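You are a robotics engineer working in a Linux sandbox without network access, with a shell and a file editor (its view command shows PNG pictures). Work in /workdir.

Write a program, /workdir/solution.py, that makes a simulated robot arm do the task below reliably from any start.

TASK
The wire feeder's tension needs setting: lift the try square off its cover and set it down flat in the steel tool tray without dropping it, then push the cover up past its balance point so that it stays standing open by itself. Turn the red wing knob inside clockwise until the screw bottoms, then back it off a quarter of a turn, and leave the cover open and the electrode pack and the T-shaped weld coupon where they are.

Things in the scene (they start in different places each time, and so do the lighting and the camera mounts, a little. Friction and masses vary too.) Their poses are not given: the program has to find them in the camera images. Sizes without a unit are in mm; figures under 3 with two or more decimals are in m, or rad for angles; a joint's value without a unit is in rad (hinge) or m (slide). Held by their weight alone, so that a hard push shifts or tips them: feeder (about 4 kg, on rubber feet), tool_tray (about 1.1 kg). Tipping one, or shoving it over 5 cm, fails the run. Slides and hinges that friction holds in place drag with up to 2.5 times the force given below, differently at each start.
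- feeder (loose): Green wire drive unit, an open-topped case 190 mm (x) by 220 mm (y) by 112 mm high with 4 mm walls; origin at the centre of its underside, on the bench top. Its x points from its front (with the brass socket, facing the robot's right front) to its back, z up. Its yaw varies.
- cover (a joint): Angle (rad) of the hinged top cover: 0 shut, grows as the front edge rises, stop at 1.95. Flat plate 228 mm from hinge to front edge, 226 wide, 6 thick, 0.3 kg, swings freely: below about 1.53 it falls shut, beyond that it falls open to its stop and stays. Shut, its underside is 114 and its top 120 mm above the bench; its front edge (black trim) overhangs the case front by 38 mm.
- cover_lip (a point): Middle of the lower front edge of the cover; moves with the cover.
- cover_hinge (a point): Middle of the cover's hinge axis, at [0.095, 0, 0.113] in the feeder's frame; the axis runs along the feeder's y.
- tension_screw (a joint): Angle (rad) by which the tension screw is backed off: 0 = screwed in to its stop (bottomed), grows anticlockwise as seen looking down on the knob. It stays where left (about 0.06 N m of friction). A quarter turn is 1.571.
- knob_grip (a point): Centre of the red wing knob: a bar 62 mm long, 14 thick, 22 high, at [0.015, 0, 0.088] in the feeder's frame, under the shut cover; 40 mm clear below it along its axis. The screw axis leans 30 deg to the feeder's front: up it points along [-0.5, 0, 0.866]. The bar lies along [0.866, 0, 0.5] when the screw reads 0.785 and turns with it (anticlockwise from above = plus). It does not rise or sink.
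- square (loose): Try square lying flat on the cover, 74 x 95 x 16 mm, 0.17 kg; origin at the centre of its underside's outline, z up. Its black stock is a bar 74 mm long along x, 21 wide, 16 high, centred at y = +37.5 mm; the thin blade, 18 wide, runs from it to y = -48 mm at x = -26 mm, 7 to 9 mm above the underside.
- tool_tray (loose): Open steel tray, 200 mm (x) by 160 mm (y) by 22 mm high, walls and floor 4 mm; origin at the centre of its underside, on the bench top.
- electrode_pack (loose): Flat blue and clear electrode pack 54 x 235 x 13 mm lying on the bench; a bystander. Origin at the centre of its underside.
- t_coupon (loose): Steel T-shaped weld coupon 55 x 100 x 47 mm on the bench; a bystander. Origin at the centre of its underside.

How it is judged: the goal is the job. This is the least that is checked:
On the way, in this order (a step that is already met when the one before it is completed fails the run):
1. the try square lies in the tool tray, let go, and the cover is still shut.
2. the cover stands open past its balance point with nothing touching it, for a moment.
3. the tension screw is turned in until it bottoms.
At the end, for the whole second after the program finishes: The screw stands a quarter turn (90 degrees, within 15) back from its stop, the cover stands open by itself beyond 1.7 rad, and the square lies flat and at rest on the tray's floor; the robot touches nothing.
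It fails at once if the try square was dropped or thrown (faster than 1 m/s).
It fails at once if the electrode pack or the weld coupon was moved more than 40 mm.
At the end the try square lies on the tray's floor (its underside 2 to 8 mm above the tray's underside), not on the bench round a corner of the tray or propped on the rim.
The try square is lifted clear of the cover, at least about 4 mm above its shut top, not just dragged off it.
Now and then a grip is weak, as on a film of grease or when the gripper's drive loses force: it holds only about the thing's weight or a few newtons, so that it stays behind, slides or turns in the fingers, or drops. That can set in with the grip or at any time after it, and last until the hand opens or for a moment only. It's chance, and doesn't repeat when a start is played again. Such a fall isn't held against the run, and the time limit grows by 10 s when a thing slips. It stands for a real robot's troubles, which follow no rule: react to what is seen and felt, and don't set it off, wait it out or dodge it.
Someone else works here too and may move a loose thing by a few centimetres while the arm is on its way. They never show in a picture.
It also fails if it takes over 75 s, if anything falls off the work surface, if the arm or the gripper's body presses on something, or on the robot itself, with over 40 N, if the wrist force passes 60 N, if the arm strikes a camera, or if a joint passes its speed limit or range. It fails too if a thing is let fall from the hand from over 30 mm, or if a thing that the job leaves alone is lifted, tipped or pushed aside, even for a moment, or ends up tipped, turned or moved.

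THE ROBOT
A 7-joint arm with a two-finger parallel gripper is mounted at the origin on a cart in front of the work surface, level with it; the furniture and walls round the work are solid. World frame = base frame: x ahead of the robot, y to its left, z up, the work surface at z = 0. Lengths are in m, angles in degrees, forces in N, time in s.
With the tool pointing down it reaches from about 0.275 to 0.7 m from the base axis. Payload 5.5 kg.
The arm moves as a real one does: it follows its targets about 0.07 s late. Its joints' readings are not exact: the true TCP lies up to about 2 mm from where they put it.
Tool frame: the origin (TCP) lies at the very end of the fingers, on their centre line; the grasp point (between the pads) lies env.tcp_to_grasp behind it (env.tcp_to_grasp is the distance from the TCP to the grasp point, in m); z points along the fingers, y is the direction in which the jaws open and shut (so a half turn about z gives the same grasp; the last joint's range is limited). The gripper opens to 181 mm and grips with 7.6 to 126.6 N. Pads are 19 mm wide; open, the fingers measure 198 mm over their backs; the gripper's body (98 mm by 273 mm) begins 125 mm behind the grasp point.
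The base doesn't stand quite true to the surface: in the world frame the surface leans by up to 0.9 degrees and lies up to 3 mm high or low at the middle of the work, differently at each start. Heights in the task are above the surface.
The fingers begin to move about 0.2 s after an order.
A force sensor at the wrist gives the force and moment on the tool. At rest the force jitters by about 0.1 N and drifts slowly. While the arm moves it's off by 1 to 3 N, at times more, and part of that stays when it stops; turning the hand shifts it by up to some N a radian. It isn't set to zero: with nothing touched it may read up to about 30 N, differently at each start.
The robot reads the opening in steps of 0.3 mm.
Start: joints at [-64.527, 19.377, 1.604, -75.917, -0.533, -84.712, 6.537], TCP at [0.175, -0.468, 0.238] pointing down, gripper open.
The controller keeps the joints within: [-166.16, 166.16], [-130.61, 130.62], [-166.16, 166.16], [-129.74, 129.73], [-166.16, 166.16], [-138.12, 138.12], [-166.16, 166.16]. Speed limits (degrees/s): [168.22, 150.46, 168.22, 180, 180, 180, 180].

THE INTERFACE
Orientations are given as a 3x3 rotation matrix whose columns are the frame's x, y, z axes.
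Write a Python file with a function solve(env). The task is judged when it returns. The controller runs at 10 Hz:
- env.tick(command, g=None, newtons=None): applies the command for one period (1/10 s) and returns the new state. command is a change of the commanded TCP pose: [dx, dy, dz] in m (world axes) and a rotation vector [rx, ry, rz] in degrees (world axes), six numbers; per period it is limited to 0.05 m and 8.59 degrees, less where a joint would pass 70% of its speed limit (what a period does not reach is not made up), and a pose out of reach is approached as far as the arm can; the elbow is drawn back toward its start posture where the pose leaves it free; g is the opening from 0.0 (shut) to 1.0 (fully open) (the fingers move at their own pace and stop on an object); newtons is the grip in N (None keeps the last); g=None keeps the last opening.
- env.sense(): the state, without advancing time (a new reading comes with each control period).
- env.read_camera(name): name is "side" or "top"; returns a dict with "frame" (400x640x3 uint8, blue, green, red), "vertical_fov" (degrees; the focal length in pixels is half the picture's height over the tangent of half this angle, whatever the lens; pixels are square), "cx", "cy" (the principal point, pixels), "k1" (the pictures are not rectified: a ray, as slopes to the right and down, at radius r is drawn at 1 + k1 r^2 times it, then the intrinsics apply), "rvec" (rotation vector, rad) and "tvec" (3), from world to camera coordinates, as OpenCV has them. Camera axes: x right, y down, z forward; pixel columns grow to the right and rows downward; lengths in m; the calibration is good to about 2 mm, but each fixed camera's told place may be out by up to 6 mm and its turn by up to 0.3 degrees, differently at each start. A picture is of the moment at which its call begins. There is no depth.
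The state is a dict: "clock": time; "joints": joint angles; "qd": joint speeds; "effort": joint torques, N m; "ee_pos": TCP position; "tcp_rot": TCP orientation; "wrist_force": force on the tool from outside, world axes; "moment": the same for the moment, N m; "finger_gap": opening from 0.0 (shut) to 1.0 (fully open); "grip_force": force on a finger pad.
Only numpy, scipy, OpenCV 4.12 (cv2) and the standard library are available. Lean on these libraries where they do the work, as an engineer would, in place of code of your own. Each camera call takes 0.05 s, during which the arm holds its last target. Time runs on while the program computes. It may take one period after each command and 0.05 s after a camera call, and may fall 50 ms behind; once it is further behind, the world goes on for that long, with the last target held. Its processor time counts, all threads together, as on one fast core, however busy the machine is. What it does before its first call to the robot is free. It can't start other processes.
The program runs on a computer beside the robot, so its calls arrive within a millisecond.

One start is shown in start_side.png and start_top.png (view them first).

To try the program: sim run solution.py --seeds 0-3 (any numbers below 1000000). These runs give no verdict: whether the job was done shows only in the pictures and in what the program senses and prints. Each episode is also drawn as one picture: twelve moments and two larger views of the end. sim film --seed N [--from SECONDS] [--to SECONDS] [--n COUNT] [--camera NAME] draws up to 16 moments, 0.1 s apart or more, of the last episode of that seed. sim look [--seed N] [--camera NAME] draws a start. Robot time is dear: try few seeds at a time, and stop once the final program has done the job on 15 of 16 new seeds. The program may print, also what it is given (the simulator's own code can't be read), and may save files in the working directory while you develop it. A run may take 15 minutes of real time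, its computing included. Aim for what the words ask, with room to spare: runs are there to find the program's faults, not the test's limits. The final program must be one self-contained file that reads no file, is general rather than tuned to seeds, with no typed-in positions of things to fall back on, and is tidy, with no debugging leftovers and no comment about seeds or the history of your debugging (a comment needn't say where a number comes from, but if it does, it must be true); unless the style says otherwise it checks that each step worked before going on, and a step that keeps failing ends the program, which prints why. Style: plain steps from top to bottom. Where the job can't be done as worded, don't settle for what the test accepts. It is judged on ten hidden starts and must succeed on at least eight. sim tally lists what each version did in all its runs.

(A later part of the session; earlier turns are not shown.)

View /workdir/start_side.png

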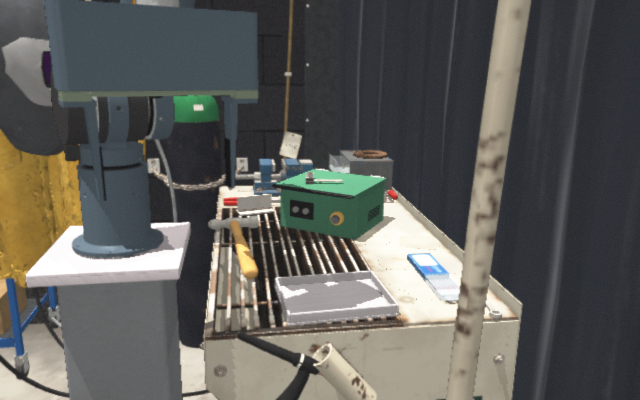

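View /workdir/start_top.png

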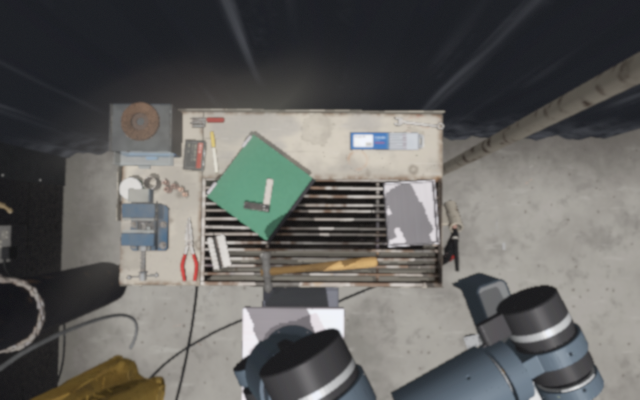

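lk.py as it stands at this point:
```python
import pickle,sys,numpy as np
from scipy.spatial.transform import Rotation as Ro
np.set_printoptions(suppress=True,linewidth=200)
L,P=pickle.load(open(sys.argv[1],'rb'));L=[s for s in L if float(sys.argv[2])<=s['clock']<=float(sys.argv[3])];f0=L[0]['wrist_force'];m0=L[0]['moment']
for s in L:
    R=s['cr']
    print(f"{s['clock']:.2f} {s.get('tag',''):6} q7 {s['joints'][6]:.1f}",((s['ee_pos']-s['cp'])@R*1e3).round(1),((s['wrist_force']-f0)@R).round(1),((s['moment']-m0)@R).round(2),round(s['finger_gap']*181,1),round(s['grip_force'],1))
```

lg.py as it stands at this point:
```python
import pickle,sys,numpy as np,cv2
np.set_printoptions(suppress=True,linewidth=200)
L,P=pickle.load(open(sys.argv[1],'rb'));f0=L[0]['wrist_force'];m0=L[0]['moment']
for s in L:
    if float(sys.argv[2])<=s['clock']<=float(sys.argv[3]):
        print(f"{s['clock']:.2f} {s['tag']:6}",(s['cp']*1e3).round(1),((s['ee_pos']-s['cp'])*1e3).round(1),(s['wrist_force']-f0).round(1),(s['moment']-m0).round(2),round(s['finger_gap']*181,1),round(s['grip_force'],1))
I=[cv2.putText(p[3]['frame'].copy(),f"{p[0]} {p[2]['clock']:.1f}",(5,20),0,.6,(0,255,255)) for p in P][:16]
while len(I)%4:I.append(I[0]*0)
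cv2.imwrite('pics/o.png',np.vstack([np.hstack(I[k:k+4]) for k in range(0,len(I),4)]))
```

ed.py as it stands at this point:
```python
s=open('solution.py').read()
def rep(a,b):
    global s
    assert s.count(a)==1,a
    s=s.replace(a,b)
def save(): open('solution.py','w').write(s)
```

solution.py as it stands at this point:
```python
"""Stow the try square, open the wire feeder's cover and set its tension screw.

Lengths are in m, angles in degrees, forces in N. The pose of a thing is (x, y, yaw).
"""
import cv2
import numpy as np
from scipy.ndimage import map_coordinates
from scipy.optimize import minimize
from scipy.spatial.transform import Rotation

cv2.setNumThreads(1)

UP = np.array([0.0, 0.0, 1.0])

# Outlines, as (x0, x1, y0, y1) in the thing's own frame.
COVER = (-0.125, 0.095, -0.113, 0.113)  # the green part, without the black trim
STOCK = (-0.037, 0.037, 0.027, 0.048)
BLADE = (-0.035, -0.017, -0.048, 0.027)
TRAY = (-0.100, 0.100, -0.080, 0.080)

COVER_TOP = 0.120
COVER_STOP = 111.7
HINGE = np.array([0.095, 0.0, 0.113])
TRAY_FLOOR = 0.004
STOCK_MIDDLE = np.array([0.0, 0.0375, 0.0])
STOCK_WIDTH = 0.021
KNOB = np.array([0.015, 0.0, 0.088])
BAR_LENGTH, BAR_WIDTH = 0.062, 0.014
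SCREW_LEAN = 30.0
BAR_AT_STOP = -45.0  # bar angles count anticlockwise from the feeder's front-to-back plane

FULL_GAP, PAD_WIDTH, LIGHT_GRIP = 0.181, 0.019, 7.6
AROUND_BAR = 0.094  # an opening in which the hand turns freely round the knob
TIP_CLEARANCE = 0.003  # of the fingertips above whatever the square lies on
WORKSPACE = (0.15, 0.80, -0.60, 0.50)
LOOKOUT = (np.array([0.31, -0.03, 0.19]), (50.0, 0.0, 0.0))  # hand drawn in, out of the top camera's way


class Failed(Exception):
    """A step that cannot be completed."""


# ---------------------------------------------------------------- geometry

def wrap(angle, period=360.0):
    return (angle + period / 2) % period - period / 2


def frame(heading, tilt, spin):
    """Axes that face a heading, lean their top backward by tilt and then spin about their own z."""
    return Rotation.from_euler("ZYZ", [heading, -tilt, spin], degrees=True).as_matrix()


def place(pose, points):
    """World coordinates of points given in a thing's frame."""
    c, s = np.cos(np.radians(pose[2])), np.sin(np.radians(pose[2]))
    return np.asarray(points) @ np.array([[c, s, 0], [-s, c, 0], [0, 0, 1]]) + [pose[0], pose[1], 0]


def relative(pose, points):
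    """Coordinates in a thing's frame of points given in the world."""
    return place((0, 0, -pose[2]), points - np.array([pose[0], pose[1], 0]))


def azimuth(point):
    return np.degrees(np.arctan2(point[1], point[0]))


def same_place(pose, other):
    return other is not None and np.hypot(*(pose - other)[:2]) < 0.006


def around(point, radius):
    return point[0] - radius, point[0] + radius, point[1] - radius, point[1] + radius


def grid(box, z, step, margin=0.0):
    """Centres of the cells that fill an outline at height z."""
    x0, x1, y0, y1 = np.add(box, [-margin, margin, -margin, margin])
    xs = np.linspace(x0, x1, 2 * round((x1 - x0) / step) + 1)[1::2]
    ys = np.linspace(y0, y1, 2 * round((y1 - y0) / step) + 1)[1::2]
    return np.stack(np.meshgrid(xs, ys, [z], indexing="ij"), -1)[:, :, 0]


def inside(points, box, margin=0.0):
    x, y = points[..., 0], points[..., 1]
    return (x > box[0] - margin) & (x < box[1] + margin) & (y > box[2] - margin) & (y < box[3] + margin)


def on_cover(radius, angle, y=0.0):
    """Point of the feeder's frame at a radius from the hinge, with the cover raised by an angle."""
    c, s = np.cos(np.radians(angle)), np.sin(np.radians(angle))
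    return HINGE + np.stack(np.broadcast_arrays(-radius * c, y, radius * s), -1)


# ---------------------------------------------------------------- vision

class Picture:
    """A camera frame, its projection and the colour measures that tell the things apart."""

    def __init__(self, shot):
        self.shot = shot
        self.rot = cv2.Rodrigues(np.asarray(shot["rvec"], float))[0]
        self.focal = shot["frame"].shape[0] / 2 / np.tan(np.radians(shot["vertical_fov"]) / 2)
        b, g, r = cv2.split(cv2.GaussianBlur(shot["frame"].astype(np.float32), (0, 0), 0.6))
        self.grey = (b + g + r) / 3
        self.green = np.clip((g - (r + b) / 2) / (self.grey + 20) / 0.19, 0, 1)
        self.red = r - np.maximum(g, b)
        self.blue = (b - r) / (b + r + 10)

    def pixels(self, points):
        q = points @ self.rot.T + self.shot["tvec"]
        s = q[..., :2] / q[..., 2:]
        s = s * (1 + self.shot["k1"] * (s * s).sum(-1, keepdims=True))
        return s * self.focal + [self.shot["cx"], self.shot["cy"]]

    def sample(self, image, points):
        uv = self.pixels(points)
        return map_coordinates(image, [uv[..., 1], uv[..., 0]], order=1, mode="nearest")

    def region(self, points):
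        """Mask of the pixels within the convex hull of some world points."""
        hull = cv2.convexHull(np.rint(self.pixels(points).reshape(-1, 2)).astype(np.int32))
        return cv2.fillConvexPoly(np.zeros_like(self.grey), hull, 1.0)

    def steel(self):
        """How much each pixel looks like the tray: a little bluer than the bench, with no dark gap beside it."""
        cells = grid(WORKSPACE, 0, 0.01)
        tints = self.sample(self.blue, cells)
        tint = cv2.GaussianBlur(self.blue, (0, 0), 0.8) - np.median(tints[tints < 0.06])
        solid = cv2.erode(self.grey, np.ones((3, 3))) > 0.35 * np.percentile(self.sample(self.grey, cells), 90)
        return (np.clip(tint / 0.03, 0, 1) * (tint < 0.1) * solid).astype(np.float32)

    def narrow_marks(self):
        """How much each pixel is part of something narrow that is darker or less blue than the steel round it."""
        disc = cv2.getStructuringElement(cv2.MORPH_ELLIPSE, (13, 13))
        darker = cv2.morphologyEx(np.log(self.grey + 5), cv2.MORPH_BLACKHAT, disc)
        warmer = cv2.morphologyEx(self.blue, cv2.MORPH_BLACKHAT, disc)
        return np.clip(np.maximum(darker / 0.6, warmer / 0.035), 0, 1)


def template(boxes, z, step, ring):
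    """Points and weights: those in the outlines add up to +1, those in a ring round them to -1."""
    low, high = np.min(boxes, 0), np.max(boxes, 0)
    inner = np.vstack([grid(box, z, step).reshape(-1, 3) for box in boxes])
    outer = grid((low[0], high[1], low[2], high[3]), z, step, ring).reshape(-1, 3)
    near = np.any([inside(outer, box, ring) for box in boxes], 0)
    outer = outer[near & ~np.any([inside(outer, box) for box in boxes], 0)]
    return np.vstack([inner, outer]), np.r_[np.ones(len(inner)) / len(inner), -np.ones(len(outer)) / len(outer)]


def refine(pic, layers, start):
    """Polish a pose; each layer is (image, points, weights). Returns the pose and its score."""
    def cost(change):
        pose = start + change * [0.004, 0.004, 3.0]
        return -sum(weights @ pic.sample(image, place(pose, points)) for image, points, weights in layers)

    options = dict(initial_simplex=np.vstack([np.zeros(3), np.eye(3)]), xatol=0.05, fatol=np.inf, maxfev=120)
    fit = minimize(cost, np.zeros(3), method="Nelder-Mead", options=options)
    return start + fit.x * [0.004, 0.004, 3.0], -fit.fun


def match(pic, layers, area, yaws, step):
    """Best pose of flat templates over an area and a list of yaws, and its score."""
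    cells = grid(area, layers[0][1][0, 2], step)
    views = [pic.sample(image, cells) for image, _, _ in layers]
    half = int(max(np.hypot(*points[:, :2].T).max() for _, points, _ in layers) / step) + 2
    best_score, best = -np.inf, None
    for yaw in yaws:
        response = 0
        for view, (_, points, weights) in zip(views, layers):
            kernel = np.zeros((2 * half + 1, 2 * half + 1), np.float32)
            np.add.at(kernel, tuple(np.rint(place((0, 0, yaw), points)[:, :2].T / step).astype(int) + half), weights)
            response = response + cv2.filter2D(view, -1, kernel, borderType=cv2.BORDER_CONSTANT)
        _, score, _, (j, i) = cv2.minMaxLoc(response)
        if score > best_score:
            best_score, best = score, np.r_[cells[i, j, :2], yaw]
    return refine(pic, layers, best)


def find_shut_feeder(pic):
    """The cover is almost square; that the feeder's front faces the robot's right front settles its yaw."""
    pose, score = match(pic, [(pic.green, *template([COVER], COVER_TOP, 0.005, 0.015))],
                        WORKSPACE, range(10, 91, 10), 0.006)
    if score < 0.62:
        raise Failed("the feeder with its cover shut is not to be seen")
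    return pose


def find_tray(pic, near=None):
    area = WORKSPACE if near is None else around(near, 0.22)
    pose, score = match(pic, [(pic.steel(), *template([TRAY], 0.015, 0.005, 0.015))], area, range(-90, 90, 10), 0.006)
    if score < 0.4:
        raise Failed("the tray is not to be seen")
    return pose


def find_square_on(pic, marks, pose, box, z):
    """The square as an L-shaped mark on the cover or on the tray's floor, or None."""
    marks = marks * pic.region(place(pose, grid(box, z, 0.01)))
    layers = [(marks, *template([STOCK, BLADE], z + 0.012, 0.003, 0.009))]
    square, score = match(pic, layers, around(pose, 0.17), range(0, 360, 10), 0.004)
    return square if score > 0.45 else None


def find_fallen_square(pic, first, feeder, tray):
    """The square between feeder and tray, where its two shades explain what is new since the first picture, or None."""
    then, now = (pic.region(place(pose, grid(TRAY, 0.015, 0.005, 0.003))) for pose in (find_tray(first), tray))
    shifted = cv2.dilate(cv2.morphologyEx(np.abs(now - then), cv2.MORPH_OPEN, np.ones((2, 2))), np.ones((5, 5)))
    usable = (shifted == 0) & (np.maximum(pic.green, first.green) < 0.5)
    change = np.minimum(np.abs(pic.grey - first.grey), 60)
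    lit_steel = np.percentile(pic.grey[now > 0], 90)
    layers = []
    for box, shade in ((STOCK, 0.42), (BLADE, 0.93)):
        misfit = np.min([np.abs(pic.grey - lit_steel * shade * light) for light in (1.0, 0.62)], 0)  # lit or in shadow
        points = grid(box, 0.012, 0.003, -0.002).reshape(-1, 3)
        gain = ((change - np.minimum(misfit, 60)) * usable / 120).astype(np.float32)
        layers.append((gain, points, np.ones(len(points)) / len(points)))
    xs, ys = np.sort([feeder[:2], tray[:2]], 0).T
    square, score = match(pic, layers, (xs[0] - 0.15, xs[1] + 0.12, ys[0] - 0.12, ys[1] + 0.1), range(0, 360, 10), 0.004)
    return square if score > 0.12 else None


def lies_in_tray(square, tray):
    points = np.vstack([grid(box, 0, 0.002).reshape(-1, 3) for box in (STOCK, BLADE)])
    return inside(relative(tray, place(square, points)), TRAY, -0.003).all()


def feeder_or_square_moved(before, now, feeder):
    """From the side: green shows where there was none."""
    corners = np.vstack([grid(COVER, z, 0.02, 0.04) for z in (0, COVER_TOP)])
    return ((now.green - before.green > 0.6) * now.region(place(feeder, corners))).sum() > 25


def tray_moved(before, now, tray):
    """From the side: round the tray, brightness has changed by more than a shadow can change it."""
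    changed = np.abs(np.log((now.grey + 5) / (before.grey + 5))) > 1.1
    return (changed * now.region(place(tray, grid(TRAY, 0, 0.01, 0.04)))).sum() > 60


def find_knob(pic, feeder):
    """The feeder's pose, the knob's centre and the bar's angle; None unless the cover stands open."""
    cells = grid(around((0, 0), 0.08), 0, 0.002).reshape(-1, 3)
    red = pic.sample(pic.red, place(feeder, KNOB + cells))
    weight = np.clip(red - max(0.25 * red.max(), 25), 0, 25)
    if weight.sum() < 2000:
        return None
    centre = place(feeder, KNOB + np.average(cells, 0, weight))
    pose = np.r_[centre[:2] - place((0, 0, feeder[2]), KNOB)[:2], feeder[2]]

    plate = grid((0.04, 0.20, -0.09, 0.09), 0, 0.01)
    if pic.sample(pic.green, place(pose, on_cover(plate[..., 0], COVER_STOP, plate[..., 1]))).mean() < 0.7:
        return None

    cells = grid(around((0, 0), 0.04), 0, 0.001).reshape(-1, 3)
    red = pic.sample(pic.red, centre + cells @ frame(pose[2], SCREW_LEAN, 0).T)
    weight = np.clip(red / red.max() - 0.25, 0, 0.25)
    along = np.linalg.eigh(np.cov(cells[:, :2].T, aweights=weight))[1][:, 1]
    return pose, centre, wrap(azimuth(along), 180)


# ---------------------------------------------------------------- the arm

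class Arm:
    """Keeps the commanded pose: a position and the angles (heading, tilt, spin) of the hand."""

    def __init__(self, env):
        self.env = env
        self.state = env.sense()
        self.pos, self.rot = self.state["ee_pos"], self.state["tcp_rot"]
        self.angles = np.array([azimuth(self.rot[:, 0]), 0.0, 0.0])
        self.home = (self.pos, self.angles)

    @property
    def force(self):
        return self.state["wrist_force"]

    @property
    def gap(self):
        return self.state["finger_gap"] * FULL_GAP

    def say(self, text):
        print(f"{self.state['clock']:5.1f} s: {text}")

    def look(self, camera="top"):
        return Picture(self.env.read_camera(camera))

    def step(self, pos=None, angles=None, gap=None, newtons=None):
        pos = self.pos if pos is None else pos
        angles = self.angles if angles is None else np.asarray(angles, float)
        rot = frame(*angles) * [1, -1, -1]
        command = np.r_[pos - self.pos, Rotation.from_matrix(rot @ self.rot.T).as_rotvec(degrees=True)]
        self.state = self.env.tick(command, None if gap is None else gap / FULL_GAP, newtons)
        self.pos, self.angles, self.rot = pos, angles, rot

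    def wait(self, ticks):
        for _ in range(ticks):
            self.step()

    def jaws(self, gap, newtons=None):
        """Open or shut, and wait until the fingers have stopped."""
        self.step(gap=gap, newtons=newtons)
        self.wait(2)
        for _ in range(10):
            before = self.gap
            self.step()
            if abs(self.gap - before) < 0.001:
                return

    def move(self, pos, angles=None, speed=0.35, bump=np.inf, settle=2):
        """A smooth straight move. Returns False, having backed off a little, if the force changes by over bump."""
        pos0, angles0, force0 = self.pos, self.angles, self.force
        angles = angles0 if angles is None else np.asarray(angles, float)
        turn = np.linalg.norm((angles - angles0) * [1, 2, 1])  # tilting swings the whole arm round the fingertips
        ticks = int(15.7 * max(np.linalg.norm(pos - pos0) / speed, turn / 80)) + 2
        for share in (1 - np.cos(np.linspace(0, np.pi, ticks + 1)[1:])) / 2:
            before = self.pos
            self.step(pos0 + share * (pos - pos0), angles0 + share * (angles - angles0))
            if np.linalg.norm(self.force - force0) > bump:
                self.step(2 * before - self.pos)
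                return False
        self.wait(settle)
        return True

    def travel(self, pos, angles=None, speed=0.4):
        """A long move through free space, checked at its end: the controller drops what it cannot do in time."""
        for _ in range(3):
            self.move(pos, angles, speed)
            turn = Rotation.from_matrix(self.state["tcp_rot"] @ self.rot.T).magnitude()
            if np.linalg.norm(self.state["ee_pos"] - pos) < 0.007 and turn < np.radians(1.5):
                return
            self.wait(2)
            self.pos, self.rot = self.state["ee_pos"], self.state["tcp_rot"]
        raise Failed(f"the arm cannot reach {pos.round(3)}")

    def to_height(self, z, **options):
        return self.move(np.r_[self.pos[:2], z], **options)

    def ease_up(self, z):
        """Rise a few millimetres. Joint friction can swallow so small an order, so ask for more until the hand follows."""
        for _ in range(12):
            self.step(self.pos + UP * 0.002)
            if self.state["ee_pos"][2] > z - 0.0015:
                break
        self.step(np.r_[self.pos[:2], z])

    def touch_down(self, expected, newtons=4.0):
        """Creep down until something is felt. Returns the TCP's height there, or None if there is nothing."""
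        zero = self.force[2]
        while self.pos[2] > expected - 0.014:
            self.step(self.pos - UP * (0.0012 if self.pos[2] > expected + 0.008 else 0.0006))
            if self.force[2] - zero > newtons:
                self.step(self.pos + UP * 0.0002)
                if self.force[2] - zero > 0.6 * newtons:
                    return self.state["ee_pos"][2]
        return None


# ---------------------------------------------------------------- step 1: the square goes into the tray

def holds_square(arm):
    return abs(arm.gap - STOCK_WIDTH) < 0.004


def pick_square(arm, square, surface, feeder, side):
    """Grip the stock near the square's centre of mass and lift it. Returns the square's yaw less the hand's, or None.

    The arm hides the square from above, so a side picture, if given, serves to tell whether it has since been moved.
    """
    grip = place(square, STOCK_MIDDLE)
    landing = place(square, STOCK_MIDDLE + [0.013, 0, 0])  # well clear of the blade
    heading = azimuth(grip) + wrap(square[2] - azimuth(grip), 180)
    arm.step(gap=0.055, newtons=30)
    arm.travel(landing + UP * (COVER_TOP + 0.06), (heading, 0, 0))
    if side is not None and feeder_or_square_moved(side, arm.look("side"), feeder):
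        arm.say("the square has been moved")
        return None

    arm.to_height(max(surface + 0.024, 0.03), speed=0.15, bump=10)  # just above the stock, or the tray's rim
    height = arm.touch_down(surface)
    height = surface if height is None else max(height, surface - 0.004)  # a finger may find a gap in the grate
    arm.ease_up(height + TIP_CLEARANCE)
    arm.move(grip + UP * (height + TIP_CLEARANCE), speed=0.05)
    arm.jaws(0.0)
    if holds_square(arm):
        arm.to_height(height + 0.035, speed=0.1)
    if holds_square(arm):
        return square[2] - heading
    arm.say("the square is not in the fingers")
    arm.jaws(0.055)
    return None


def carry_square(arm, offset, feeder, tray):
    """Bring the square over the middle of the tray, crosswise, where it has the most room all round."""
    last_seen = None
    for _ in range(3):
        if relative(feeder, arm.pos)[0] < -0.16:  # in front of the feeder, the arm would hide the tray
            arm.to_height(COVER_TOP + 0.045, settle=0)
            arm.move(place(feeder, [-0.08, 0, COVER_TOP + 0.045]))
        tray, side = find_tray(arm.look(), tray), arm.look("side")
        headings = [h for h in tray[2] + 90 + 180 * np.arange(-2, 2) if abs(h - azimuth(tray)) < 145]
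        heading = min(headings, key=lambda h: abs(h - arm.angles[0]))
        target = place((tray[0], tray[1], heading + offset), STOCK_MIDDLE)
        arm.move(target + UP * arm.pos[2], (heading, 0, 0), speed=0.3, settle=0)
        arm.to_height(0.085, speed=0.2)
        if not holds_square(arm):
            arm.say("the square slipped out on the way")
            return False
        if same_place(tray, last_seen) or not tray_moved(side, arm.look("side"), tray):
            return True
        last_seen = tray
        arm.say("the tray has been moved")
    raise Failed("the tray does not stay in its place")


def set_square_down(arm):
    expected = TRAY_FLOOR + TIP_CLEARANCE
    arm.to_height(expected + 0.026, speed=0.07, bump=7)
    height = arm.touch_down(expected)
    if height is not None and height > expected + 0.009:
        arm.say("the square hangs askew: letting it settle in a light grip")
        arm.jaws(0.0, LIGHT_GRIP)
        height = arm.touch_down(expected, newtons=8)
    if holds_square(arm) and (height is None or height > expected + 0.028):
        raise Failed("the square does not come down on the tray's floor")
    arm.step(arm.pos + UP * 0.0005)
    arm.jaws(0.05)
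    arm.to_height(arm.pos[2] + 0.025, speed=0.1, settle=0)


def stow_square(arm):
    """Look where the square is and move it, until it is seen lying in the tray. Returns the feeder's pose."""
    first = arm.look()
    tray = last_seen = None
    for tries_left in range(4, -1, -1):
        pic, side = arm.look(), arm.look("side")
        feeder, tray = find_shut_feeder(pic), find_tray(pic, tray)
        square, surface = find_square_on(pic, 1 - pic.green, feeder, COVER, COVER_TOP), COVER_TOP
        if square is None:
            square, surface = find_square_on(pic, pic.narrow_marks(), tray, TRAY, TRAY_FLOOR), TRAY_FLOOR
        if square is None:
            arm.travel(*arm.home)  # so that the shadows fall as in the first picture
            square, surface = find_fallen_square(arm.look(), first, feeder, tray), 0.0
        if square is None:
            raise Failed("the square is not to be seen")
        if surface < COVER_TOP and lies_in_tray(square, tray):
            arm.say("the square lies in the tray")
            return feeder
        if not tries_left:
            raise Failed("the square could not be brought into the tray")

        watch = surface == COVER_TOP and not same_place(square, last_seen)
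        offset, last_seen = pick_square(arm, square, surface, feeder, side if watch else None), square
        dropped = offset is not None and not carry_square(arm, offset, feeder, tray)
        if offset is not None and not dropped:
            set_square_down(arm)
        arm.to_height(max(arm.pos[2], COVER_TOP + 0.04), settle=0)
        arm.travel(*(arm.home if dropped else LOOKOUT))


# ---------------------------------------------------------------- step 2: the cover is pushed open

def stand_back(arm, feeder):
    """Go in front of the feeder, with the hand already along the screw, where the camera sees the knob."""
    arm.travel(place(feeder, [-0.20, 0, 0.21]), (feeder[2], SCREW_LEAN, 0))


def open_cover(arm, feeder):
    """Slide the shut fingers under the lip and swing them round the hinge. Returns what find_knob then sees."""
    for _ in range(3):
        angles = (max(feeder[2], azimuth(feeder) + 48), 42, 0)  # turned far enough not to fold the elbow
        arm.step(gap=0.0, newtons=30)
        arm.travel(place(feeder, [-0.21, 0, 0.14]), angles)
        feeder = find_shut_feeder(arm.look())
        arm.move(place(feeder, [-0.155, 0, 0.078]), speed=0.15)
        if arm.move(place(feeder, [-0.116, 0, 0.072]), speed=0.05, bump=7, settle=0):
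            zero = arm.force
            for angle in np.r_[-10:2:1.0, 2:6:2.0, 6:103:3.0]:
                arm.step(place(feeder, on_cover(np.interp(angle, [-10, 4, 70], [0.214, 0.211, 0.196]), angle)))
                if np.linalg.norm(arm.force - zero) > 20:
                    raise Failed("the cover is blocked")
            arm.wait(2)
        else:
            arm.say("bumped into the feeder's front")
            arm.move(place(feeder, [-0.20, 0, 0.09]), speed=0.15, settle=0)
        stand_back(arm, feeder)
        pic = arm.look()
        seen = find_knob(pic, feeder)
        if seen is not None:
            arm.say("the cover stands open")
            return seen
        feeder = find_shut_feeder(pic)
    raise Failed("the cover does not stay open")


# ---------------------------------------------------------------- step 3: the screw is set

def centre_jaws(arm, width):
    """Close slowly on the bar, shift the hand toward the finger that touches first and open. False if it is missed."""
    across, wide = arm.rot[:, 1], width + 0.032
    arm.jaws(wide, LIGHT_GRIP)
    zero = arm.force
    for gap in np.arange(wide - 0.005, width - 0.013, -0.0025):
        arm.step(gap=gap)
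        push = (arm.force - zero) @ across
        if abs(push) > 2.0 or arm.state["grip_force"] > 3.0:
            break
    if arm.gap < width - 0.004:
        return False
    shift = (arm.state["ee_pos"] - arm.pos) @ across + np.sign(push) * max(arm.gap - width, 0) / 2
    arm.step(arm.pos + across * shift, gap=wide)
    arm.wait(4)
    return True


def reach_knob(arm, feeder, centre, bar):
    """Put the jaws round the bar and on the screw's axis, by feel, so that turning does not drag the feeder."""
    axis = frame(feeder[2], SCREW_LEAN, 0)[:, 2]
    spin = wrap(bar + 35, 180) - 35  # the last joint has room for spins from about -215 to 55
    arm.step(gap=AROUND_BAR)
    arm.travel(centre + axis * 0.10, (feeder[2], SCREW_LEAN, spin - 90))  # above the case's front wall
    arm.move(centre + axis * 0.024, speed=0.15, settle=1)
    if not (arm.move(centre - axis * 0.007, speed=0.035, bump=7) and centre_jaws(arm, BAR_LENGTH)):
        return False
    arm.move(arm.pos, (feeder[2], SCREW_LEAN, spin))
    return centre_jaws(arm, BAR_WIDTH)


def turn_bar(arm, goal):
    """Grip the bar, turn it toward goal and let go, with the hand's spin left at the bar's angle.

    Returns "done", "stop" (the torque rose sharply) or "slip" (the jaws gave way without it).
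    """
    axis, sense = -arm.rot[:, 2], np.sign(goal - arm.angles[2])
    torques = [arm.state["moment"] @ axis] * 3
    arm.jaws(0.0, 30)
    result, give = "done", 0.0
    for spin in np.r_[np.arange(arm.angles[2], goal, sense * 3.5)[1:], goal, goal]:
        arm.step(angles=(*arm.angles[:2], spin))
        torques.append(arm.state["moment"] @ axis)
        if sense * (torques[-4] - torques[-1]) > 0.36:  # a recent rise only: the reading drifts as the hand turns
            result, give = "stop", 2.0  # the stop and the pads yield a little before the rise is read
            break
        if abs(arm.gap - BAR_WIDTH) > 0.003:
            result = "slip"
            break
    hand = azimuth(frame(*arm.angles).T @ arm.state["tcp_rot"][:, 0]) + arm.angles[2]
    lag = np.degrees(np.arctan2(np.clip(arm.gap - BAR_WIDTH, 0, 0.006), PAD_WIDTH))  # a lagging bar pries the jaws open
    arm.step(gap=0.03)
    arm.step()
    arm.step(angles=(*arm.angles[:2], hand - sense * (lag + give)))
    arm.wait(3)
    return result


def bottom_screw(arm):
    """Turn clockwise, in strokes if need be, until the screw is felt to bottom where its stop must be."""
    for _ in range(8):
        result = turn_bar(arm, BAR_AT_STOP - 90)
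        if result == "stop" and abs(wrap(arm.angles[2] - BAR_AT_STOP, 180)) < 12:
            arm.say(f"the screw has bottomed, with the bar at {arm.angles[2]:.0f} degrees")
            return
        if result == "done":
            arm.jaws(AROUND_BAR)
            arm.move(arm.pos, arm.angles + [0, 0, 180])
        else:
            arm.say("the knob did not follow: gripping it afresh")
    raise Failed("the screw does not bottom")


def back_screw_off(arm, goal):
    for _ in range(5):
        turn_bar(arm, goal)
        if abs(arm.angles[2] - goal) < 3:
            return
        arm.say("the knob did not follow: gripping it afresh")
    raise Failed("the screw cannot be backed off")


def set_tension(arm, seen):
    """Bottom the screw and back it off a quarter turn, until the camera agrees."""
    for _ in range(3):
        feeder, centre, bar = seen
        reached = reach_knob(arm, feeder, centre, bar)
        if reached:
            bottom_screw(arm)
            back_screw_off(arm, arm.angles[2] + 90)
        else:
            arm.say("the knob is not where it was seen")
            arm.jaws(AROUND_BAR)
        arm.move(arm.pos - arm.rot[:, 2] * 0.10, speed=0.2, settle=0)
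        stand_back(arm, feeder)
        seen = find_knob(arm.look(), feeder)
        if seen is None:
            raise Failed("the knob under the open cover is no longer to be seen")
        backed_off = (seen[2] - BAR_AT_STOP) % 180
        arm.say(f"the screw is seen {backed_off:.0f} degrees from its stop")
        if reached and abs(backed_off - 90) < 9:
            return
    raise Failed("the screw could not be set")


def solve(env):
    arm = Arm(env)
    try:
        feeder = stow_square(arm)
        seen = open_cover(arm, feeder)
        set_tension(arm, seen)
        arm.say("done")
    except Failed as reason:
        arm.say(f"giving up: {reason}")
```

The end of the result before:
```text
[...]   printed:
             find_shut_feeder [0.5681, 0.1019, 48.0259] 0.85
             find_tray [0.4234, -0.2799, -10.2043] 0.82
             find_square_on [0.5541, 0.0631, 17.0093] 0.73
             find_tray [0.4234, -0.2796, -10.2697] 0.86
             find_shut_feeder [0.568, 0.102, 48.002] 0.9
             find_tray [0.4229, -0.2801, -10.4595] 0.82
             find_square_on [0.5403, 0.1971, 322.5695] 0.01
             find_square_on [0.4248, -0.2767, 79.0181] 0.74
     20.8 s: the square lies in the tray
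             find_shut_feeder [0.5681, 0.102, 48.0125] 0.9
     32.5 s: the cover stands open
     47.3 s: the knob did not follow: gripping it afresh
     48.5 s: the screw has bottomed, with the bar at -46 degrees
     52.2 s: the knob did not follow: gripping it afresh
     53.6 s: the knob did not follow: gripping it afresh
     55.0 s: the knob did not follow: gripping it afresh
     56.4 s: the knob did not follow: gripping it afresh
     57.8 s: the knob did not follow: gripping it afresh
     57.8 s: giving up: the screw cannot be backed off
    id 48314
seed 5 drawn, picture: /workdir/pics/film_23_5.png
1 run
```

```bash
cd /workdir; python3 lk.py data/r48314.pkl 44 55.2 | cut -c1-120;  python3 lg.py data/r51298.pkl 21 24.3 | cut -c1-130
```

```text
44.00 centre_jaws q7 -75.9 [ 0.  -0.  -0.4] [0. 0. 0.] [0. 0. 0.] 14.0 7.6
44.10 centre_jaws q7 -76.0 [ 0.  -0.2 -0.5] [ 1.7  6.  10. ] [-1.68  0.46 -0.01] 14.0 7.6
44.20 centre_jaws q7 -76.0 [-0.2 -0.3 -0.6] [0.2 1.8 2.8] [-0.55 -0.    0.07] 27.7 0.0
44.30 centre_jaws q7 -76.1 [-0.1  0.1 -0.5] [0.2 1.9 3. ] [-0.53  0.    0.09] 43.0 0.0
44.40 centre_jaws q7 -76.2 [ 0.1  0.7 -0.5] [0.1 1.6 3.2] [-0.52 -0.02  0.09] 45.7 0.0
44.50 turn_bar q7 -76.3 [ 0.2  1.  -0.5] [0.2 1.6 3. ] [-0.52 -0.    0.09] 46.0 0.0
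44.60 turn_bar q7 -76.3 [ 0.1  0.6 -0.5] [0.4 1.5 2.8] [-0.5  -0.01  0.1 ] 46.0 0.0
44.70 turn_bar q7 -76.4 [ 0.   0.5 -0.5] [0.5 1.7 3.2] [-0.52  0.01  0.09] 32.7 0.0
44.80 turn_bar q7 -76.5 [ 0.  -0.  -0.4] [-0.3  1.3  1. ] [-0.4   0.16 -0.01] 14.0 7.5
44.90 turn_bar q7 -76.5 [ 0.1  0.  -0.5] [0.7 0.  0.8] [-0.05  0.11  0.02] 14.0 7.6
45.00 turn_bar q7 -75.4 [ 0.1 -0.  -0.5] [-3.8  1.7  3.6] [-0.52 -1.04 -0.05] 14.3 7.7
45.10 turn_bar q7 -72.3 [ 0.  -0.  -0.5] [ 1.4 -1.5  4.8] [ 0.18  0.17 -0.05] 14.3 7.7
45.20 turn_bar q7 -69.2 [ 0.   0.  -0.5] [ 0.7 -1.8 -0.7] [ 0.3   0.11 -0.04] 14.3 7.7
45.30 turn_bar q7 -66.0 [ 0.  -0.  -0.5] [-0.  -1.3  0.6] [ 0.19 -0.03 -0.03] 14.3 7.7
45.40 turn_bar q7 -62.8 [ 0.  -0.1 -0.5] [ 0.6 -1.1  0.5] [ 0.19 -0.05 -0.02] 14.3 7.7
45.50 turn_bar q7 -59.6 [ 0.  -0.  -0.5] [ 0.5 -1.5  0.8] [ 0.22 -0.03  0.01] 14.3 7.7
45.60 turn_bar q7 -56.4 [ 0.  -0.  -0.5] [ 0.  -2.3  0.8] [ 0.23 -0.06  0.01] 14.3 7.7
45.70 turn_bar q7 -53.1 [ 0.  -0.  -0.5] [-0.6 -1.5  0.6] [ 0.26 -0.06  0.04] 14.3 7.7
45.80 turn_bar q7 -49.9 [ 0.  -0.  -0.5] [-0.6 -2.2  0.8] [ 0.28 -0.09  0.05] 14.3 7.7
45.90 turn_bar q7 -46.7 [ 0.  -0.1 -0.5] [ 0.  -2.9 -0.2] [ 0.33 -0.12  0.09] 14.3 7.7
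46.00 turn_bar q7 -43.4 [-0.  -0.  -0.4] [-0.8 -2.7  0.5] [ 0.33 -0.15  0.12] 14.3 7.7
46.10 turn_bar q7 -40.1 [-0.  -0.1 -0.5] [-1.  -4.3  0.3] [ 0.34 -0.16  0.12] 14.3 7.7
46.20 turn_bar q7 -36.9 [-0.  -0.1 -0.5] [-0.9 -3.2  0.3] [ 0.34 -0.18  0.17] 14.3 7.7
46.30 turn_bar q7 -33.6 [-0.  -0.1 -0.5] [-1.1 -3.3 -0.1] [ 0.37 -0.18  0.2 ] 14.3 7.7
46.40 turn_bar q7 -30.3 [-0.1 -0.1 -0.4] [-2.5 -3.4  0.7] [ 0.26 -0.37  0.13] 14.7 8.1
46.50 turn_bar q7 -27.0 [-0.  -0.  -0.4] [-2.2 -3.4  1.3] [ 0.29 -0.25  0.16] 15.7 8.5
46.60 turn_bar q7 -23.7 [ 0.  -0.1 -0.4] [-2.1 -3.3  1.9] [ 0.32 -0.04  0.12] 16.7 9.5
46.70 turn_bar q7 -20.4 [ 0.1 -0.1 -0.5] [-0.9 -3.5  2. ] [ 0.33 -0.    0.12] 18.0 10.5
46.80 turn_bar q7 -18.5 [-0.1  0.1 -0.4] [-2.7 -7.9  0.8] [ 1.5  -0.32  0.18] 18.7 10.3
46.90 turn_bar q7 -18.2 [-0.1  0.  -0.3] [-3.6 -5.  -0.9] [ 0.7  -0.56  0.19] 18.7 10.3
47.00 turn_bar q7 -21.4 [0.8 0.4 0.1] [ 0.1 -1.7  3.5] [-0.06  0.39  0.47] 27.7 0.0
47.10 turn_bar q7 -25.2 [ 2.6 -2.   1.1] [ 0.3 -2.9  3.6] [0.03 0.42 0.41] 29.7 0.0
47.20 turn_bar q7 -25.5 [ 2.  -1.6  0.7] [-0.1 -2.   3.5] [-0.08  0.39  0.43] 30.0 0.0
47.30 turn_bar q7 -25.5 [ 1.   0.5 -0.1] [ 0.4 -2.3  3.6] [-0.09  0.39  0.43] 30.0 0.0
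47.40 turn_bar q7 -25.5 [ 0.6  0.4 -0.3] [ 0.4 -2.7  4. ] [-0.06  0.39  0.43] 30.0 0.0
47.50 turn_bar q7 -25.4 [ 0.5 -0.2 -0.3] [ 0.5 -2.9  3.3] [-0.03  0.41  0.44] 30.0 0.0
47.60 turn_bar q7 -25.4 [ 0.5 -0.1 -0.4] [ 0.3 -2.6  3.6] [-0.05  0.41  0.43] 16.7 0.0
47.70 turn_bar q7 -25.3 [ 0.5 -0.1 -0.5] [ 1.2 -3.7  4.8] [0.28 0.64 0.07] 15.3 29.0
47.80 turn_bar q7 -25.2 [ 0.5 -0.1 -0.5] [ 1.8 -3.9  4.8] [0.37 0.75 0.06] 15.3 29.1
47.90 turn_bar q7 -23.7 [ 0.5 -0.1 -0.5] [ 1.4 -1.6  5.3] [-0.25  0.72 -0.26] 15.7 31.7
48.00 turn_bar q7 -22.0 [ 0.4  0.  -0.5] [ 3.5 -5.8  9.6] [ 0.95  1.29 -0.48] 16.0 34.3
48.10 turn_bar q7 -21.9 [ 0.4 -0.1 -0.5] [ 3.4 -5.5  9.8] [ 0.87  1.27 -0.51] 16.0 34.5
48.20 turn_bar q7 -22.8 [ 0.4  0.7 -0.7] [ 0.3 -3.1  3.4] [0.   0.4  0.45] 26.7 0.0
48.30 turn_bar q7 -24.4 [ 0.   0.7 -0.6] [ 0.7 -2.2  2.9] [-0.03  0.38  0.42] 29.7 0.0
48.40 turn_bar q7 -24.6 [ 0.2 -0.2 -0.5] [ 0.3 -2.3  3.2] [-0.04  0.4   0.43] 30.0 0.0
48.50 turn_bar q7 -24.6 [ 0.3  0.4 -0.6] [ 0.1 -2.   2.9] [-0.07  0.4   0.44] 30.0 0.0
48.60 turn_bar q7 -24.6 [ 0.1  0.4 -0.5] [ 0.2 -2.3  2.9] [-0.06  0.39  0.43] 30.0 0.0
48.70 turn_bar q7 -24.6 [ 0.1  0.1 -0.4] [ 0.4 -2.3  3. ] [-0.04  0.39  0.42] 30.0 0.0
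48.80 turn_bar q7 -24.6 [ 0.2  0.1 -0.5] [ 0.4 -2.   2.9] [0.24 0.43 0.41] 16.7 0.9
48.90 turn_bar q7 -24.6 [ 0.2 -0.1 -0.5] [ 0.2 -3.7  3.6] [0.41 0.37 0.32] 16.0 7.4
49.00 turn_bar q7 -25.9 [ 0.3  0.  -0.4] [ 3.1 -8.8  1.9] [1.71 1.28 0.34] 15.3 7.1
49.10 turn_bar q7 -28.9 [ 0.6 -0.  -0.4] [ 1.4 -3.2  2.9] [0.07 0.61 0.35] 14.3 7.3
49.20 turn_bar q7 -32.1 [ 0.2 -0.  -0.4] [ 1.8 -3.1  4.7] [0.2  0.75 0.51] 14.0 7.6
49.30 turn_bar q7 -35.3 [ 0.2 -0.  -0.4] [ 1.7 -3.   5.2] [0.3  0.7  0.46] 14.0 7.6
49.40 turn_bar q7 -38.5 [ 0.2 -0.  -0.4] [ 2.  -2.7  4.2] [0.28 0.7  0.43] 14.0 7.6
49.50 turn_bar q7 -41.7 [ 0.3 -0.  -0.4] [ 2.1 -2.4  4.6] [0.21 0.72 0.41] 14.0 7.6
49.60 turn_bar q7 -45.0 [ 0.3  0.  -0.4] [ 2.5 -2.1  4.9] [0.18 0.73 0.38] 14.0 7.6
49.70 turn_bar q7 -48.2 [ 0.3  0.  -0.4] [ 2.9 -2.   4.6] [0.14 0.76 0.36] 14.0 7.6
49.80 turn_bar q7 -51.5 [ 0.3  0.  -0.4] [ 2.4 -1.7  3.6] [0.12 0.73 0.34] 14.0 7.6
49.90 turn_bar q7 -54.7 [ 0.3  0.  -0.4] [ 2.3 -1.6  5.1] [0.05 0.78 0.32] 14.0 7.6
50.00 turn_bar q7 -58.0 [ 0.4  0.  -0.4] [ 3.3 -0.7  4.4] [-0.    0.85  0.31] 14.0 7.6
50.10 turn_bar q7 -61.3 [ 0.3  0.  -0.4] [ 3.  -1.4  4.4] [-0.07  0.77  0.28] 14.0 7.6
50.20 turn_bar q7 -64.6 [ 0.3  0.  -0.4] [ 1.9 -0.8  4.2] [-0.08  0.77  0.29] 14.0 7.6
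50.30 turn_bar q7 -67.9 [ 0.4  0.  -0.4] [ 2.5 -0.6  4.8] [-0.15  0.75  0.26] 14.0 7.6
50.40 turn_bar q7 -71.2 [ 0.3  0.1 -0.4] [ 2.7 -0.2  4.1] [-0.19  0.74  0.28] 14.0 7.6
50.50 turn_bar q7 -74.5 [ 0.3  0.1 -0.4] [2.  0.1 4.8] [-0.25  0.64  0.24] 14.0 7.6
50.60 turn_bar q7 -77.8 [ 0.3  0.1 -0.4] [2.2 0.5 4.9] [-0.3   0.67  0.25] 14.0 7.6
50.70 turn_bar q7 -81.1 [ 0.3  0.1 -0.4] [2.4 0.3 4.5] [-0.34  0.64  0.24] 14.0 7.6
50.80 turn_bar q7 -84.5 [ 0.3  0.1 -0.4] [2.4 2.  3.9] [-0.34  0.59  0.23] 14.0 7.6
50.90 turn_bar q7 -87.8 [ 0.3  0.1 -0.4] [1.7 1.9 3.9] [-0.41  0.59  0.25] 14.0 7.6
51.00 turn_bar q7 -91.1 [ 0.3  0.1 -0.4] [1.9 2.2 4.1] [-0.44  0.55  0.26] 14.0 7.6
51.10 turn_bar q7 -94.5 [ 0.3  0.1 -0.4] [1.6 2.  4. ] [-0.51  0.48  0.24] 14.0 7.6
51.20 turn_bar q7 -97.8 [ 0.3  0.1 -0.4] [0.9 2.2 3.9] [-0.51  0.44  0.27] 14.0 7.6
51.30 turn_bar q7 -101.2 [ 0.3  0.1 -0.4] [1.4 2.9 3.5] [-0.54  0.41  0.28] 14.0 7.6
51.40 turn_bar q7 -104.6 [ 0.2  0.1 -0.4] [1.4 2.8 4.2] [-0.57  0.38  0.3 ] 14.0 7.6
51.50 turn_bar q7 -107.5 [ 0.3  0.1 -0.4] [-0.4  2.5  5. ] [-0.52 -0.02  0.3 ] 14.0 7.6
51.60 turn_bar q7 -109.0 [ 0.3  0.1 -0.4] [-0.2  3.   4.9] [-0.51 -0.06  0.32] 14.0 7.6
51.70 turn_bar q7 -109.3 [-0.  -0.  -0.6] [ 7.4 11.7  7.5] [-2.83  2.09  0.24] 14.0 7.6
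51.80 turn_bar q7 -109.4 [-0.3 -0.5 -0.9] [ 6.8 14.   8.3] [-3.54  1.72  0.23] 14.0 7.6
51.90 turn_bar q7 -107.5 [-1.3 -1.2 -1.5] [-1.2  2.4  4.4] [-0.52 -0.4   0.15] 25.7 0.0
52.00 turn_bar q7 -105.0 [-2.8 -0.9 -2.3] [-1.6  2.8  2.9] [-0.52 -0.46  0.16] 29.3 0.0
52.10 turn_bar q7 -104.9 [-2.  -0.5 -1.9] [-1.4  2.8  2.6] [-0.52 -0.42  0.16] 30.0 0.0
52.20 turn_bar q7 -104.9 [-0.4 -0.2 -1. ] [-1.   2.9  3.4] [-0.53 -0.4   0.13] 30.0 0.0
52.30 turn_bar q7 -104.9 [-0.4 -0.1 -0.7] [-1.4  2.9  3.6] [-0.53 -0.42  0.14] 30.0 0.0
52.40 turn_bar q7 -105.0 [-0.6 -0.  -0.6] [-1.6  2.9  3.2] [-0.52 -0.43  0.12] 30.0 0.0
52.50 turn_bar q7 -105.1 [-0.4  0.  -0.5] [-1.6  3.   3.3] [-0.54 -0.43  0.11] 16.7 0.0
52.60 turn_bar q7 -105.3 [-0.3 -0.2 -0.5] [-2.5  0.9  0.9] [-0.   -0.7   0.01] 14.3 28.5
52.70 turn_bar q7 -105.4 [-0.3 -0.3 -0.5] [-2.6 -0.   1. ] [ 0.29 -0.74  0.03] 14.3 28.5
52.80 turn_bar q7 -107.0 [-0.4 -0.3 -0.5] [1.3 0.  0.3] [0.18 0.45 0.06] 14.0 29.3
52.90 turn_bar q7 -109.6 [-0.3 -0.3 -0.4] [-3.5 -4.4 -5.1] [ 1.62 -1.16  0.3 ] 14.0 29.7
53.00 turn_bar q7 -110.8 [-0.1 -0.2 -0.3] [-4.9 -7.1 -7.2] [ 2.29 -1.34  0.29] 14.0 29.9
53.10 turn_bar q7 -111.0 [-0.1 -0.2 -0.4] [-5.3 -6.2 -7.3] [ 2.15 -1.44  0.3 ] 14.0 29.9
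53.20 turn_bar q7 -111.1 [-0.2 -0.3 -0.4] [-0.1  1.1 -0.3] [0.14 0.01 0.3 ] 14.0 29.9
53.30 turn_bar q7 -108.9 [ 1.   0.4 -0.4] [-0.8  3.4  3.2] [-0.55 -0.36  0.15] 25.7 0.0
53.40 turn_bar q7 -106.3 [-0.5  1.1 -0.8] [-1.5  3.9  2.9] [-0.58 -0.44  0.14] 29.3 0.0
53.50 turn_bar q7 -106.1 [-0.8  0.3 -0.4] [-1.2  2.8  3.2] [-0.51 -0.38  0.13] 30.0 0.0
53.60 turn_bar q7 -106.1 [ 0.2 -0.2 -0.2] [-0.7  2.9  2.8] [-0.53 -0.4   0.13] 30.0 0.0
53.70 turn_bar q7 -106.1 [ 0.6  0.2 -0.4] [-0.8  3.1  3.2] [-0.53 -0.38  0.14] 30.0 0.0
53.80 turn_bar q7 -106.1 [ 0.1  0.7 -0.7] [-1.3  3.5  2.8] [-0.55 -0.44  0.14] 30.0 0.0
53.90 turn_bar q7 -106.1 [-0.2  0.3 -0.6] [-2.   2.5  2.4] [ 1.23 -0.24  0.05] 16.7 5.2
54.00 turn_bar q7 -106.1 [-0.1 -0.2 -0.5] [-0.3 -0.6 -2.4] [ 0.53 -0.14  0.  ] 14.7 28.1
54.10 turn_bar q7 -106.2 [-0.1 -0.2 -0.4] [-0.8  0.5 -2.3] [ 0.21 -0.34  0.04] 14.7 28.1
54.20 turn_bar q7 -107.8 [-0.2 -0.2 -0.5] [2.1 0.3 0.7] [0.22 0.49 0.04] 14.3 28.9
54.30 turn_bar q7 -110.4 [ 0.3  0.  -0.3] [ -3.6  -7.6 -17.4] [ 2.52 -0.97  0.3 ] 14.0 29.9
54.40 turn_bar q7 -111.7 [ 0.5  0.2 -0.1] [ -2.9  -4.6 -14.6] [ 1.81 -0.85  0.29] 14.0 29.9
54.50 turn_bar q7 -111.9 [ 0.5  0.3 -0.1] [ -2.7  -4.8 -14.9] [ 1.83 -0.85  0.3 ] 14.0 29.9
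54.60 turn_bar q7 -111.9 [ 0.5  0.3 -0.1] [ -2.9  -5.  -14.8] [ 1.84 -0.85  0.31] 14.0 29.9
54.70 turn_bar q7 -109.7 [ 1.   0.3 -0. ] [-1.6  2.2  3.1] [-0.51 -0.41  0.15] 25.7 0.0
54.80 turn_bar q7 -107.0 [-0.5  0.8 -0.7] [-1.1  3.   3. ] [-0.57 -0.43  0.15] 29.3 0.0
54.90 turn_bar q7 -106.8 [-1.2  0.5 -0.6] [-1.4  2.9  3.6] [-0.52 -0.42  0.15] 30.0 0.0
55.00 turn_bar q7 -106.7 [-0.9  0.3 -0.6] [-1.1  3.2  3.3] [-0.55 -0.39  0.13] 30.0 0.0
55.10 turn_bar q7 -106.7 [-0.3  0.1 -0.4] [-1.1  2.9  3.3] [-0.53 -0.41  0.13] 30.0 0.0
55.20 turn_bar q7 -106.7 [ 0.6 -0.3 -0.2] [-1.2  2.6  3.6] [-0.48 -0.41  0.12] 30.0 0.0
21.09 pick_square [ 464.3 -186.7   28.8] [-0.2 -0.2  1.5] [0.8 2.7 0.2] [-0.03  0.02 -0.04] 55.0 0.0
21.19 pick_square [ 464.3 -186.7   27.6] [ 0.4 -0.4  1.7] [1.4 2.2 0.5] [-0.03  0.04 -0.06] 55.0 0.0
21.29 pick_square [ 464.3 -186.7   26.4] [ 0.6 -0.5  1.4] [1.3 2.1 0.3] [-0.04  0.02 -0.05] 55.0 0.0
21.39 pick_square [ 464.3 -186.7   25.2] [ 0.9 -0.5  1.4] [1.3 2.2 0.4] [-0.03 -0.   -0.05] 55.0 0.0
21.49 pick_square [ 464.3 -186.7   24. ] [ 0.2 -0.3  1.1] [1.  2.7 0.1] [-0.03  0.03 -0.05] 55.0 0.0
21.59 pick_square [ 464.3 -186.7   22.8] [ 0.1 -0.3  1.1] [0.9 2.1 0.2] [-0.03  0.02 -0.04] 55.0 0.0
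21.69 pick_square [ 464.3 -186.7   21.6] [ 0.1 -0.3  1.1] [1.1 2.4 0.4] [-0.04  0.03 -0.05] 55.0 0.0
21.79 pick_square [ 464.3 -186.7   20.4] [ 0.1 -0.3  1.2] [ 0.9  4.  13.1] [ 0.13  0.41 -0.1 ] 55.0 6.5
21.89 pick_square [ 464.3 -186.7   20.6] [ 0.1 -0.4  0.7] [ 1.8  6.  25.5] [ 0.32  0.5  -0.13] 55.0 12.7
21.99 pick_square [ 464.3 -186.7   22.6] [ 0.1 -0.4 -1.2] [ 3.8  4.8 22.7] [ 0.07 -0.15 -0.03] 55.0 11.2
22.09 pick_square [ 464.3 -186.7   24.6] [ 0.  -0.3 -3.2] [ 5.8  3.7 20.2] [-0.17 -0.78  0.04] 55.0 10.0
22.19 pick_square [ 464.3 -186.7   26.6] [-1.8 -0.1 -5.1] [ 5.9  1.2 13.9] [-0.7  -0.93  0.09] 55.0 7.2
22.29 pick_square [ 464.3 -186.7   28.6] [-4.4  0.8 -6.6] [0.9 2.2 0.1] [-0.02  0.04 -0.03] 55.0 0.0
22.39 pick_square [ 464.3 -186.7   30.6] [-5.5  1.2 -6.5] [ 0.7  2.4 -0.9] [-0.04  0.04 -0.04] 55.0 0.0
22.49 pick_square [ 464.3 -186.7   24.3] [-3.2  0.7  2.2] [-0.5  2.8 -0.7] [ 0.01  0.22 -0.05] 55.0 0.0
22.59 pick_square [ 463.6 -186.1   24.3] [ 1.1 -0.8  2.2] [1.5 2.4 0. ] [-0.08 -0.02 -0.06] 55.0 0.0
22.69 pick_square [ 461.9 -184.4   24.3] [ 3.9 -2.1  2.3] [2.  2.  0.7] [-0.08 -0.06 -0.04] 55.0 0.0
22.79 pick_square [ 459.5 -182.2   24.3] [ 3.6 -2.3  0.5] [2.  1.4 0.5] [-0.04 -0.   -0.05] 55.0 0.0
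22.89 pick_square [ 457.2 -180.    24.3] [ 1.3 -1.5 -0.9] [ 0.8  1.6 -0.5] [-0.02  0.07 -0.04] 55.0 0.0
22.99 pick_square [ 455.4 -178.4   24.3] [ 0.8 -1.  -0.3] [1.2 2.  0.6] [-0.01  0.04 -0.05] 55.0 0.0
23.09 pick_square [ 454.8 -177.8   24.3] [ 0.6 -0.4  0.6] [0.8 2.4 0.6] [-0.    0.03 -0.04] 55.0 0.0
23.19 pick_square [ 454.8 -177.8   24.3] [ 0.4 -0.2  0.9] [1.2 2.1 0.4] [-0.03  0.03 -0.06] 55.0 0.0
23.29 pick_square [ 454.8 -177.8   24.3] [ 0.4 -0.3  0.9] [1.1 2.  0.3] [-0.03  0.04 -0.05] 55.0 0.0
23.39 pick_square [ 454.8 -177.8   24.3] [ 0.2 -0.4  0.9] [1.3 1.9 0.5] [-0.03  0.03 -0.05] 55.0 0.0
23.49 pick_square [ 454.8 -177.8   24.3] [ 0.1 -0.4  1. ] [1.2 1.9 0.3] [-0.02  0.03 -0.05] 55.0 0.0
23.59 pick_square [ 454.8 -177.8   24.3] [ 0.  -0.3  1. ] [1.2 2.  0.4] [-0.04  0.04 -0.05] 41.7 0.0
23.69 pick_square [ 454.8 -177.8   24.3] [-0.  -0.3  1.1] [1.2 1.9 0.4] [-0.04  0.03 -0.03] 20.7 0.0
23.79 pick_square [ 454.8 -177.8   24.3] [-0.1 -0.2  1.1] [1.3 2.  0.4] [-0.01  0.03 -0.04] 3.3 0.0
23.89 pick_square [ 454.8 -177.8   24.3] [-0.2 -0.2  1.1] [1.2 1.9 0.4] [-0.03  0.03 -0.05] 0.3 0.0
23.99 pick_square [ 454.8 -177.8   24.3] [-0.3 -0.1  1.1] [1.2 2.  0.5] [-0.03  0.02 -0.04] 0.3 0.0
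24.09 pick_square [ 454.8 -177.8   24.3] [-0.7 -0.1  0.6] [1.4 1.8 0.4] [-0.04  0.03 -0.05] 0.3 0.0
24.19 pick_square [ 454.8 -177.8   24.3] [-1.1  0.   0.1] [1.4 2.1 0.1] [-0.04  0.03 -0.04] 0.3 0.0
24.29 pick_square [ 454.8 -177.8   24.3] [-1.3  0.1 -0.2] [1.6 2.1 0.1] [-0.03  0.01 -0.06] 14.0 0.0
```

```bash
cd /workdir; python3 - <<'E'
from ed import *
import ed
rep('''    arm.step(angles=(*arm.angles[:2], hand - sense * (lag + give)))
    arm.wait(3)
''','''    arm.move(arm.pos, (*arm.angles[:2], hand - sense * (lag + give)))
''')
rep("    arm.step(arm.pos + UP * 0.0005)\n","")
rep('''def pick_square(arm, square, surface, feeder, side):''','''def choose_landing(square, tray):
    """Where on the stock to come down, and with what opening: well clear of the blade, unless the tray's rim is there."""
    def room(choice):
        along, gap = choice
        finger = grid((-0.010, 0.010, gap / 2, gap / 2 + 0.009), 0, 0.002)
        points = relative(tray, place(square, STOCK_MIDDLE + [along, 0, 0] + np.vstack([finger, -finger])))
        from_rim = np.abs(np.max(np.abs(points[..., :2]) - [TRAY[1], TRAY[3]], -1) + 0.002)
        return min(from_rim.min(), 0.012)

    along, gap = max([(along, gap) for gap in (0.055, 0.044, 0.036) for along in (0.013, 0.022, 0.003)], key=room)
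    return place(square, STOCK_MIDDLE + [along, 0, 0]), gap


def pick_square(arm, square, surface, feeder, tray, side):''')
rep('''    landing = place(square, STOCK_MIDDLE + [0.013, 0, 0])  # well clear of the blade
''','''    landing, gap = choose_landing(square, tray)
''')
rep("arm.step(gap=0.055, newtons=30)","arm.step(gap=gap, newtons=30)")
rep("    arm.jaws(0.055)\n","    arm.jaws(gap)\n")
rep("pick_square(arm, square, surface, feeder, side if","pick_square(arm, square, surface, feeder, tray, side if")
save()
E
cat solution.py harness.py > dev.py; cat dev.py drop.py > devdrop.py; cat dev.py weak.py > devweak.py; sim run devdrop.py --seeds 117; sim run devweak.py --seeds 5
```

```text
seed 117: ran (73.48 s, 0.62 s of it while the program computed)
  peaks (forces smoothed over 0.04 s; joint_speed as a share of its limit): {'wrist_N': 25.74, 'joint_speed': 0.49}; upsets: ['tool_tray was moved 29 mm at 1.4 s']
  printed:
             find_shut_feeder [0.5688, 0.0474, 50.288] 0.82
             find_tray [0.4326, -0.3155, -7.9277] 0.75
             find_square_on [0.5725, 0.0189, 42.5278] 0.72
     13.3 s: TEST: left it
             find_shut_feeder [0.5687, 0.0476, 50.2135] 0.87
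             find_tray [0.4455, -0.2925, -8.1433] 0.79
             find_square_on [0.7197, 0.0767, 77.3137] 0.02
             find_square_on [0.3928, -0.3292, 84.8298] 0.05
             find_tray [0.4326, -0.3155, -7.8332] 0.75
             find_fallen_square [0.4271, -0.2009, 309.7059] 0.38
             find_tray [0.4452, -0.2889, -8.4259] 0.81
             find_shut_feeder [0.5687, 0.0471, 50.3077] 0.87
             find_tray [0.4452, -0.2889, -8.4844] 0.75
             find_square_on [0.5855, 0.2008, 166.625] 0.01
             find_square_on [0.4429, -0.2863, 261.3586] 0.64
     40.2 s: the square lies in the tray
             find_shut_feeder [0.5688, 0.0474, 50.3087] 0.87
     51.8 s: the cover stands open
     66.2 s: the screw has bottomed, with the bar at -45 degrees
     72.1 s: the screw is seen 87 degrees from its stop
     72.1 s: done
    id 51298
seed 117 drawn, picture: /workdir/pics/film_24_117.png
1 run
seed 5: ran (55.96 s, 0.36 s of it while the program computed)
  peaks (forces smoothed over 0.04 s; joint_speed as a share of its limit): {'wrist_N': 26.33, 'joint_speed': 0.48}
  printed:
             find_shut_feeder [0.5681, 0.1019, 48.0259] 0.85
             find_tray [0.4234, -0.2799, -10.2043] 0.82
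             find_square_on [0.5541, 0.0631, 17.0093] 0.73
             find_tray [0.4234, -0.2796, -10.2697] 0.86
             find_shut_feeder [0.568, 0.102, 48.0883] 0.9
             find_tray [0.423, -0.28, -10.5207] 0.82
             find_square_on [0.54, 0.1967, 322.0] 0.01
             find_square_on [0.4249, -0.2767, 79.0187] 0.74
     20.7 s: the square lies in the tray
             find_shut_feeder [0.5681, 0.1021, 48.0811] 0.9
     32.4 s: the cover stands open
     47.4 s: the knob did not follow: gripping it afresh
     48.7 s: the screw has bottomed, with the bar at -45 degrees
     54.6 s: the screw is seen 85 degrees from its stop
     54.6 s: done
    id 48314
seed 5 drawn, picture: /workdir/pics/film_25_5.png
1 run
```

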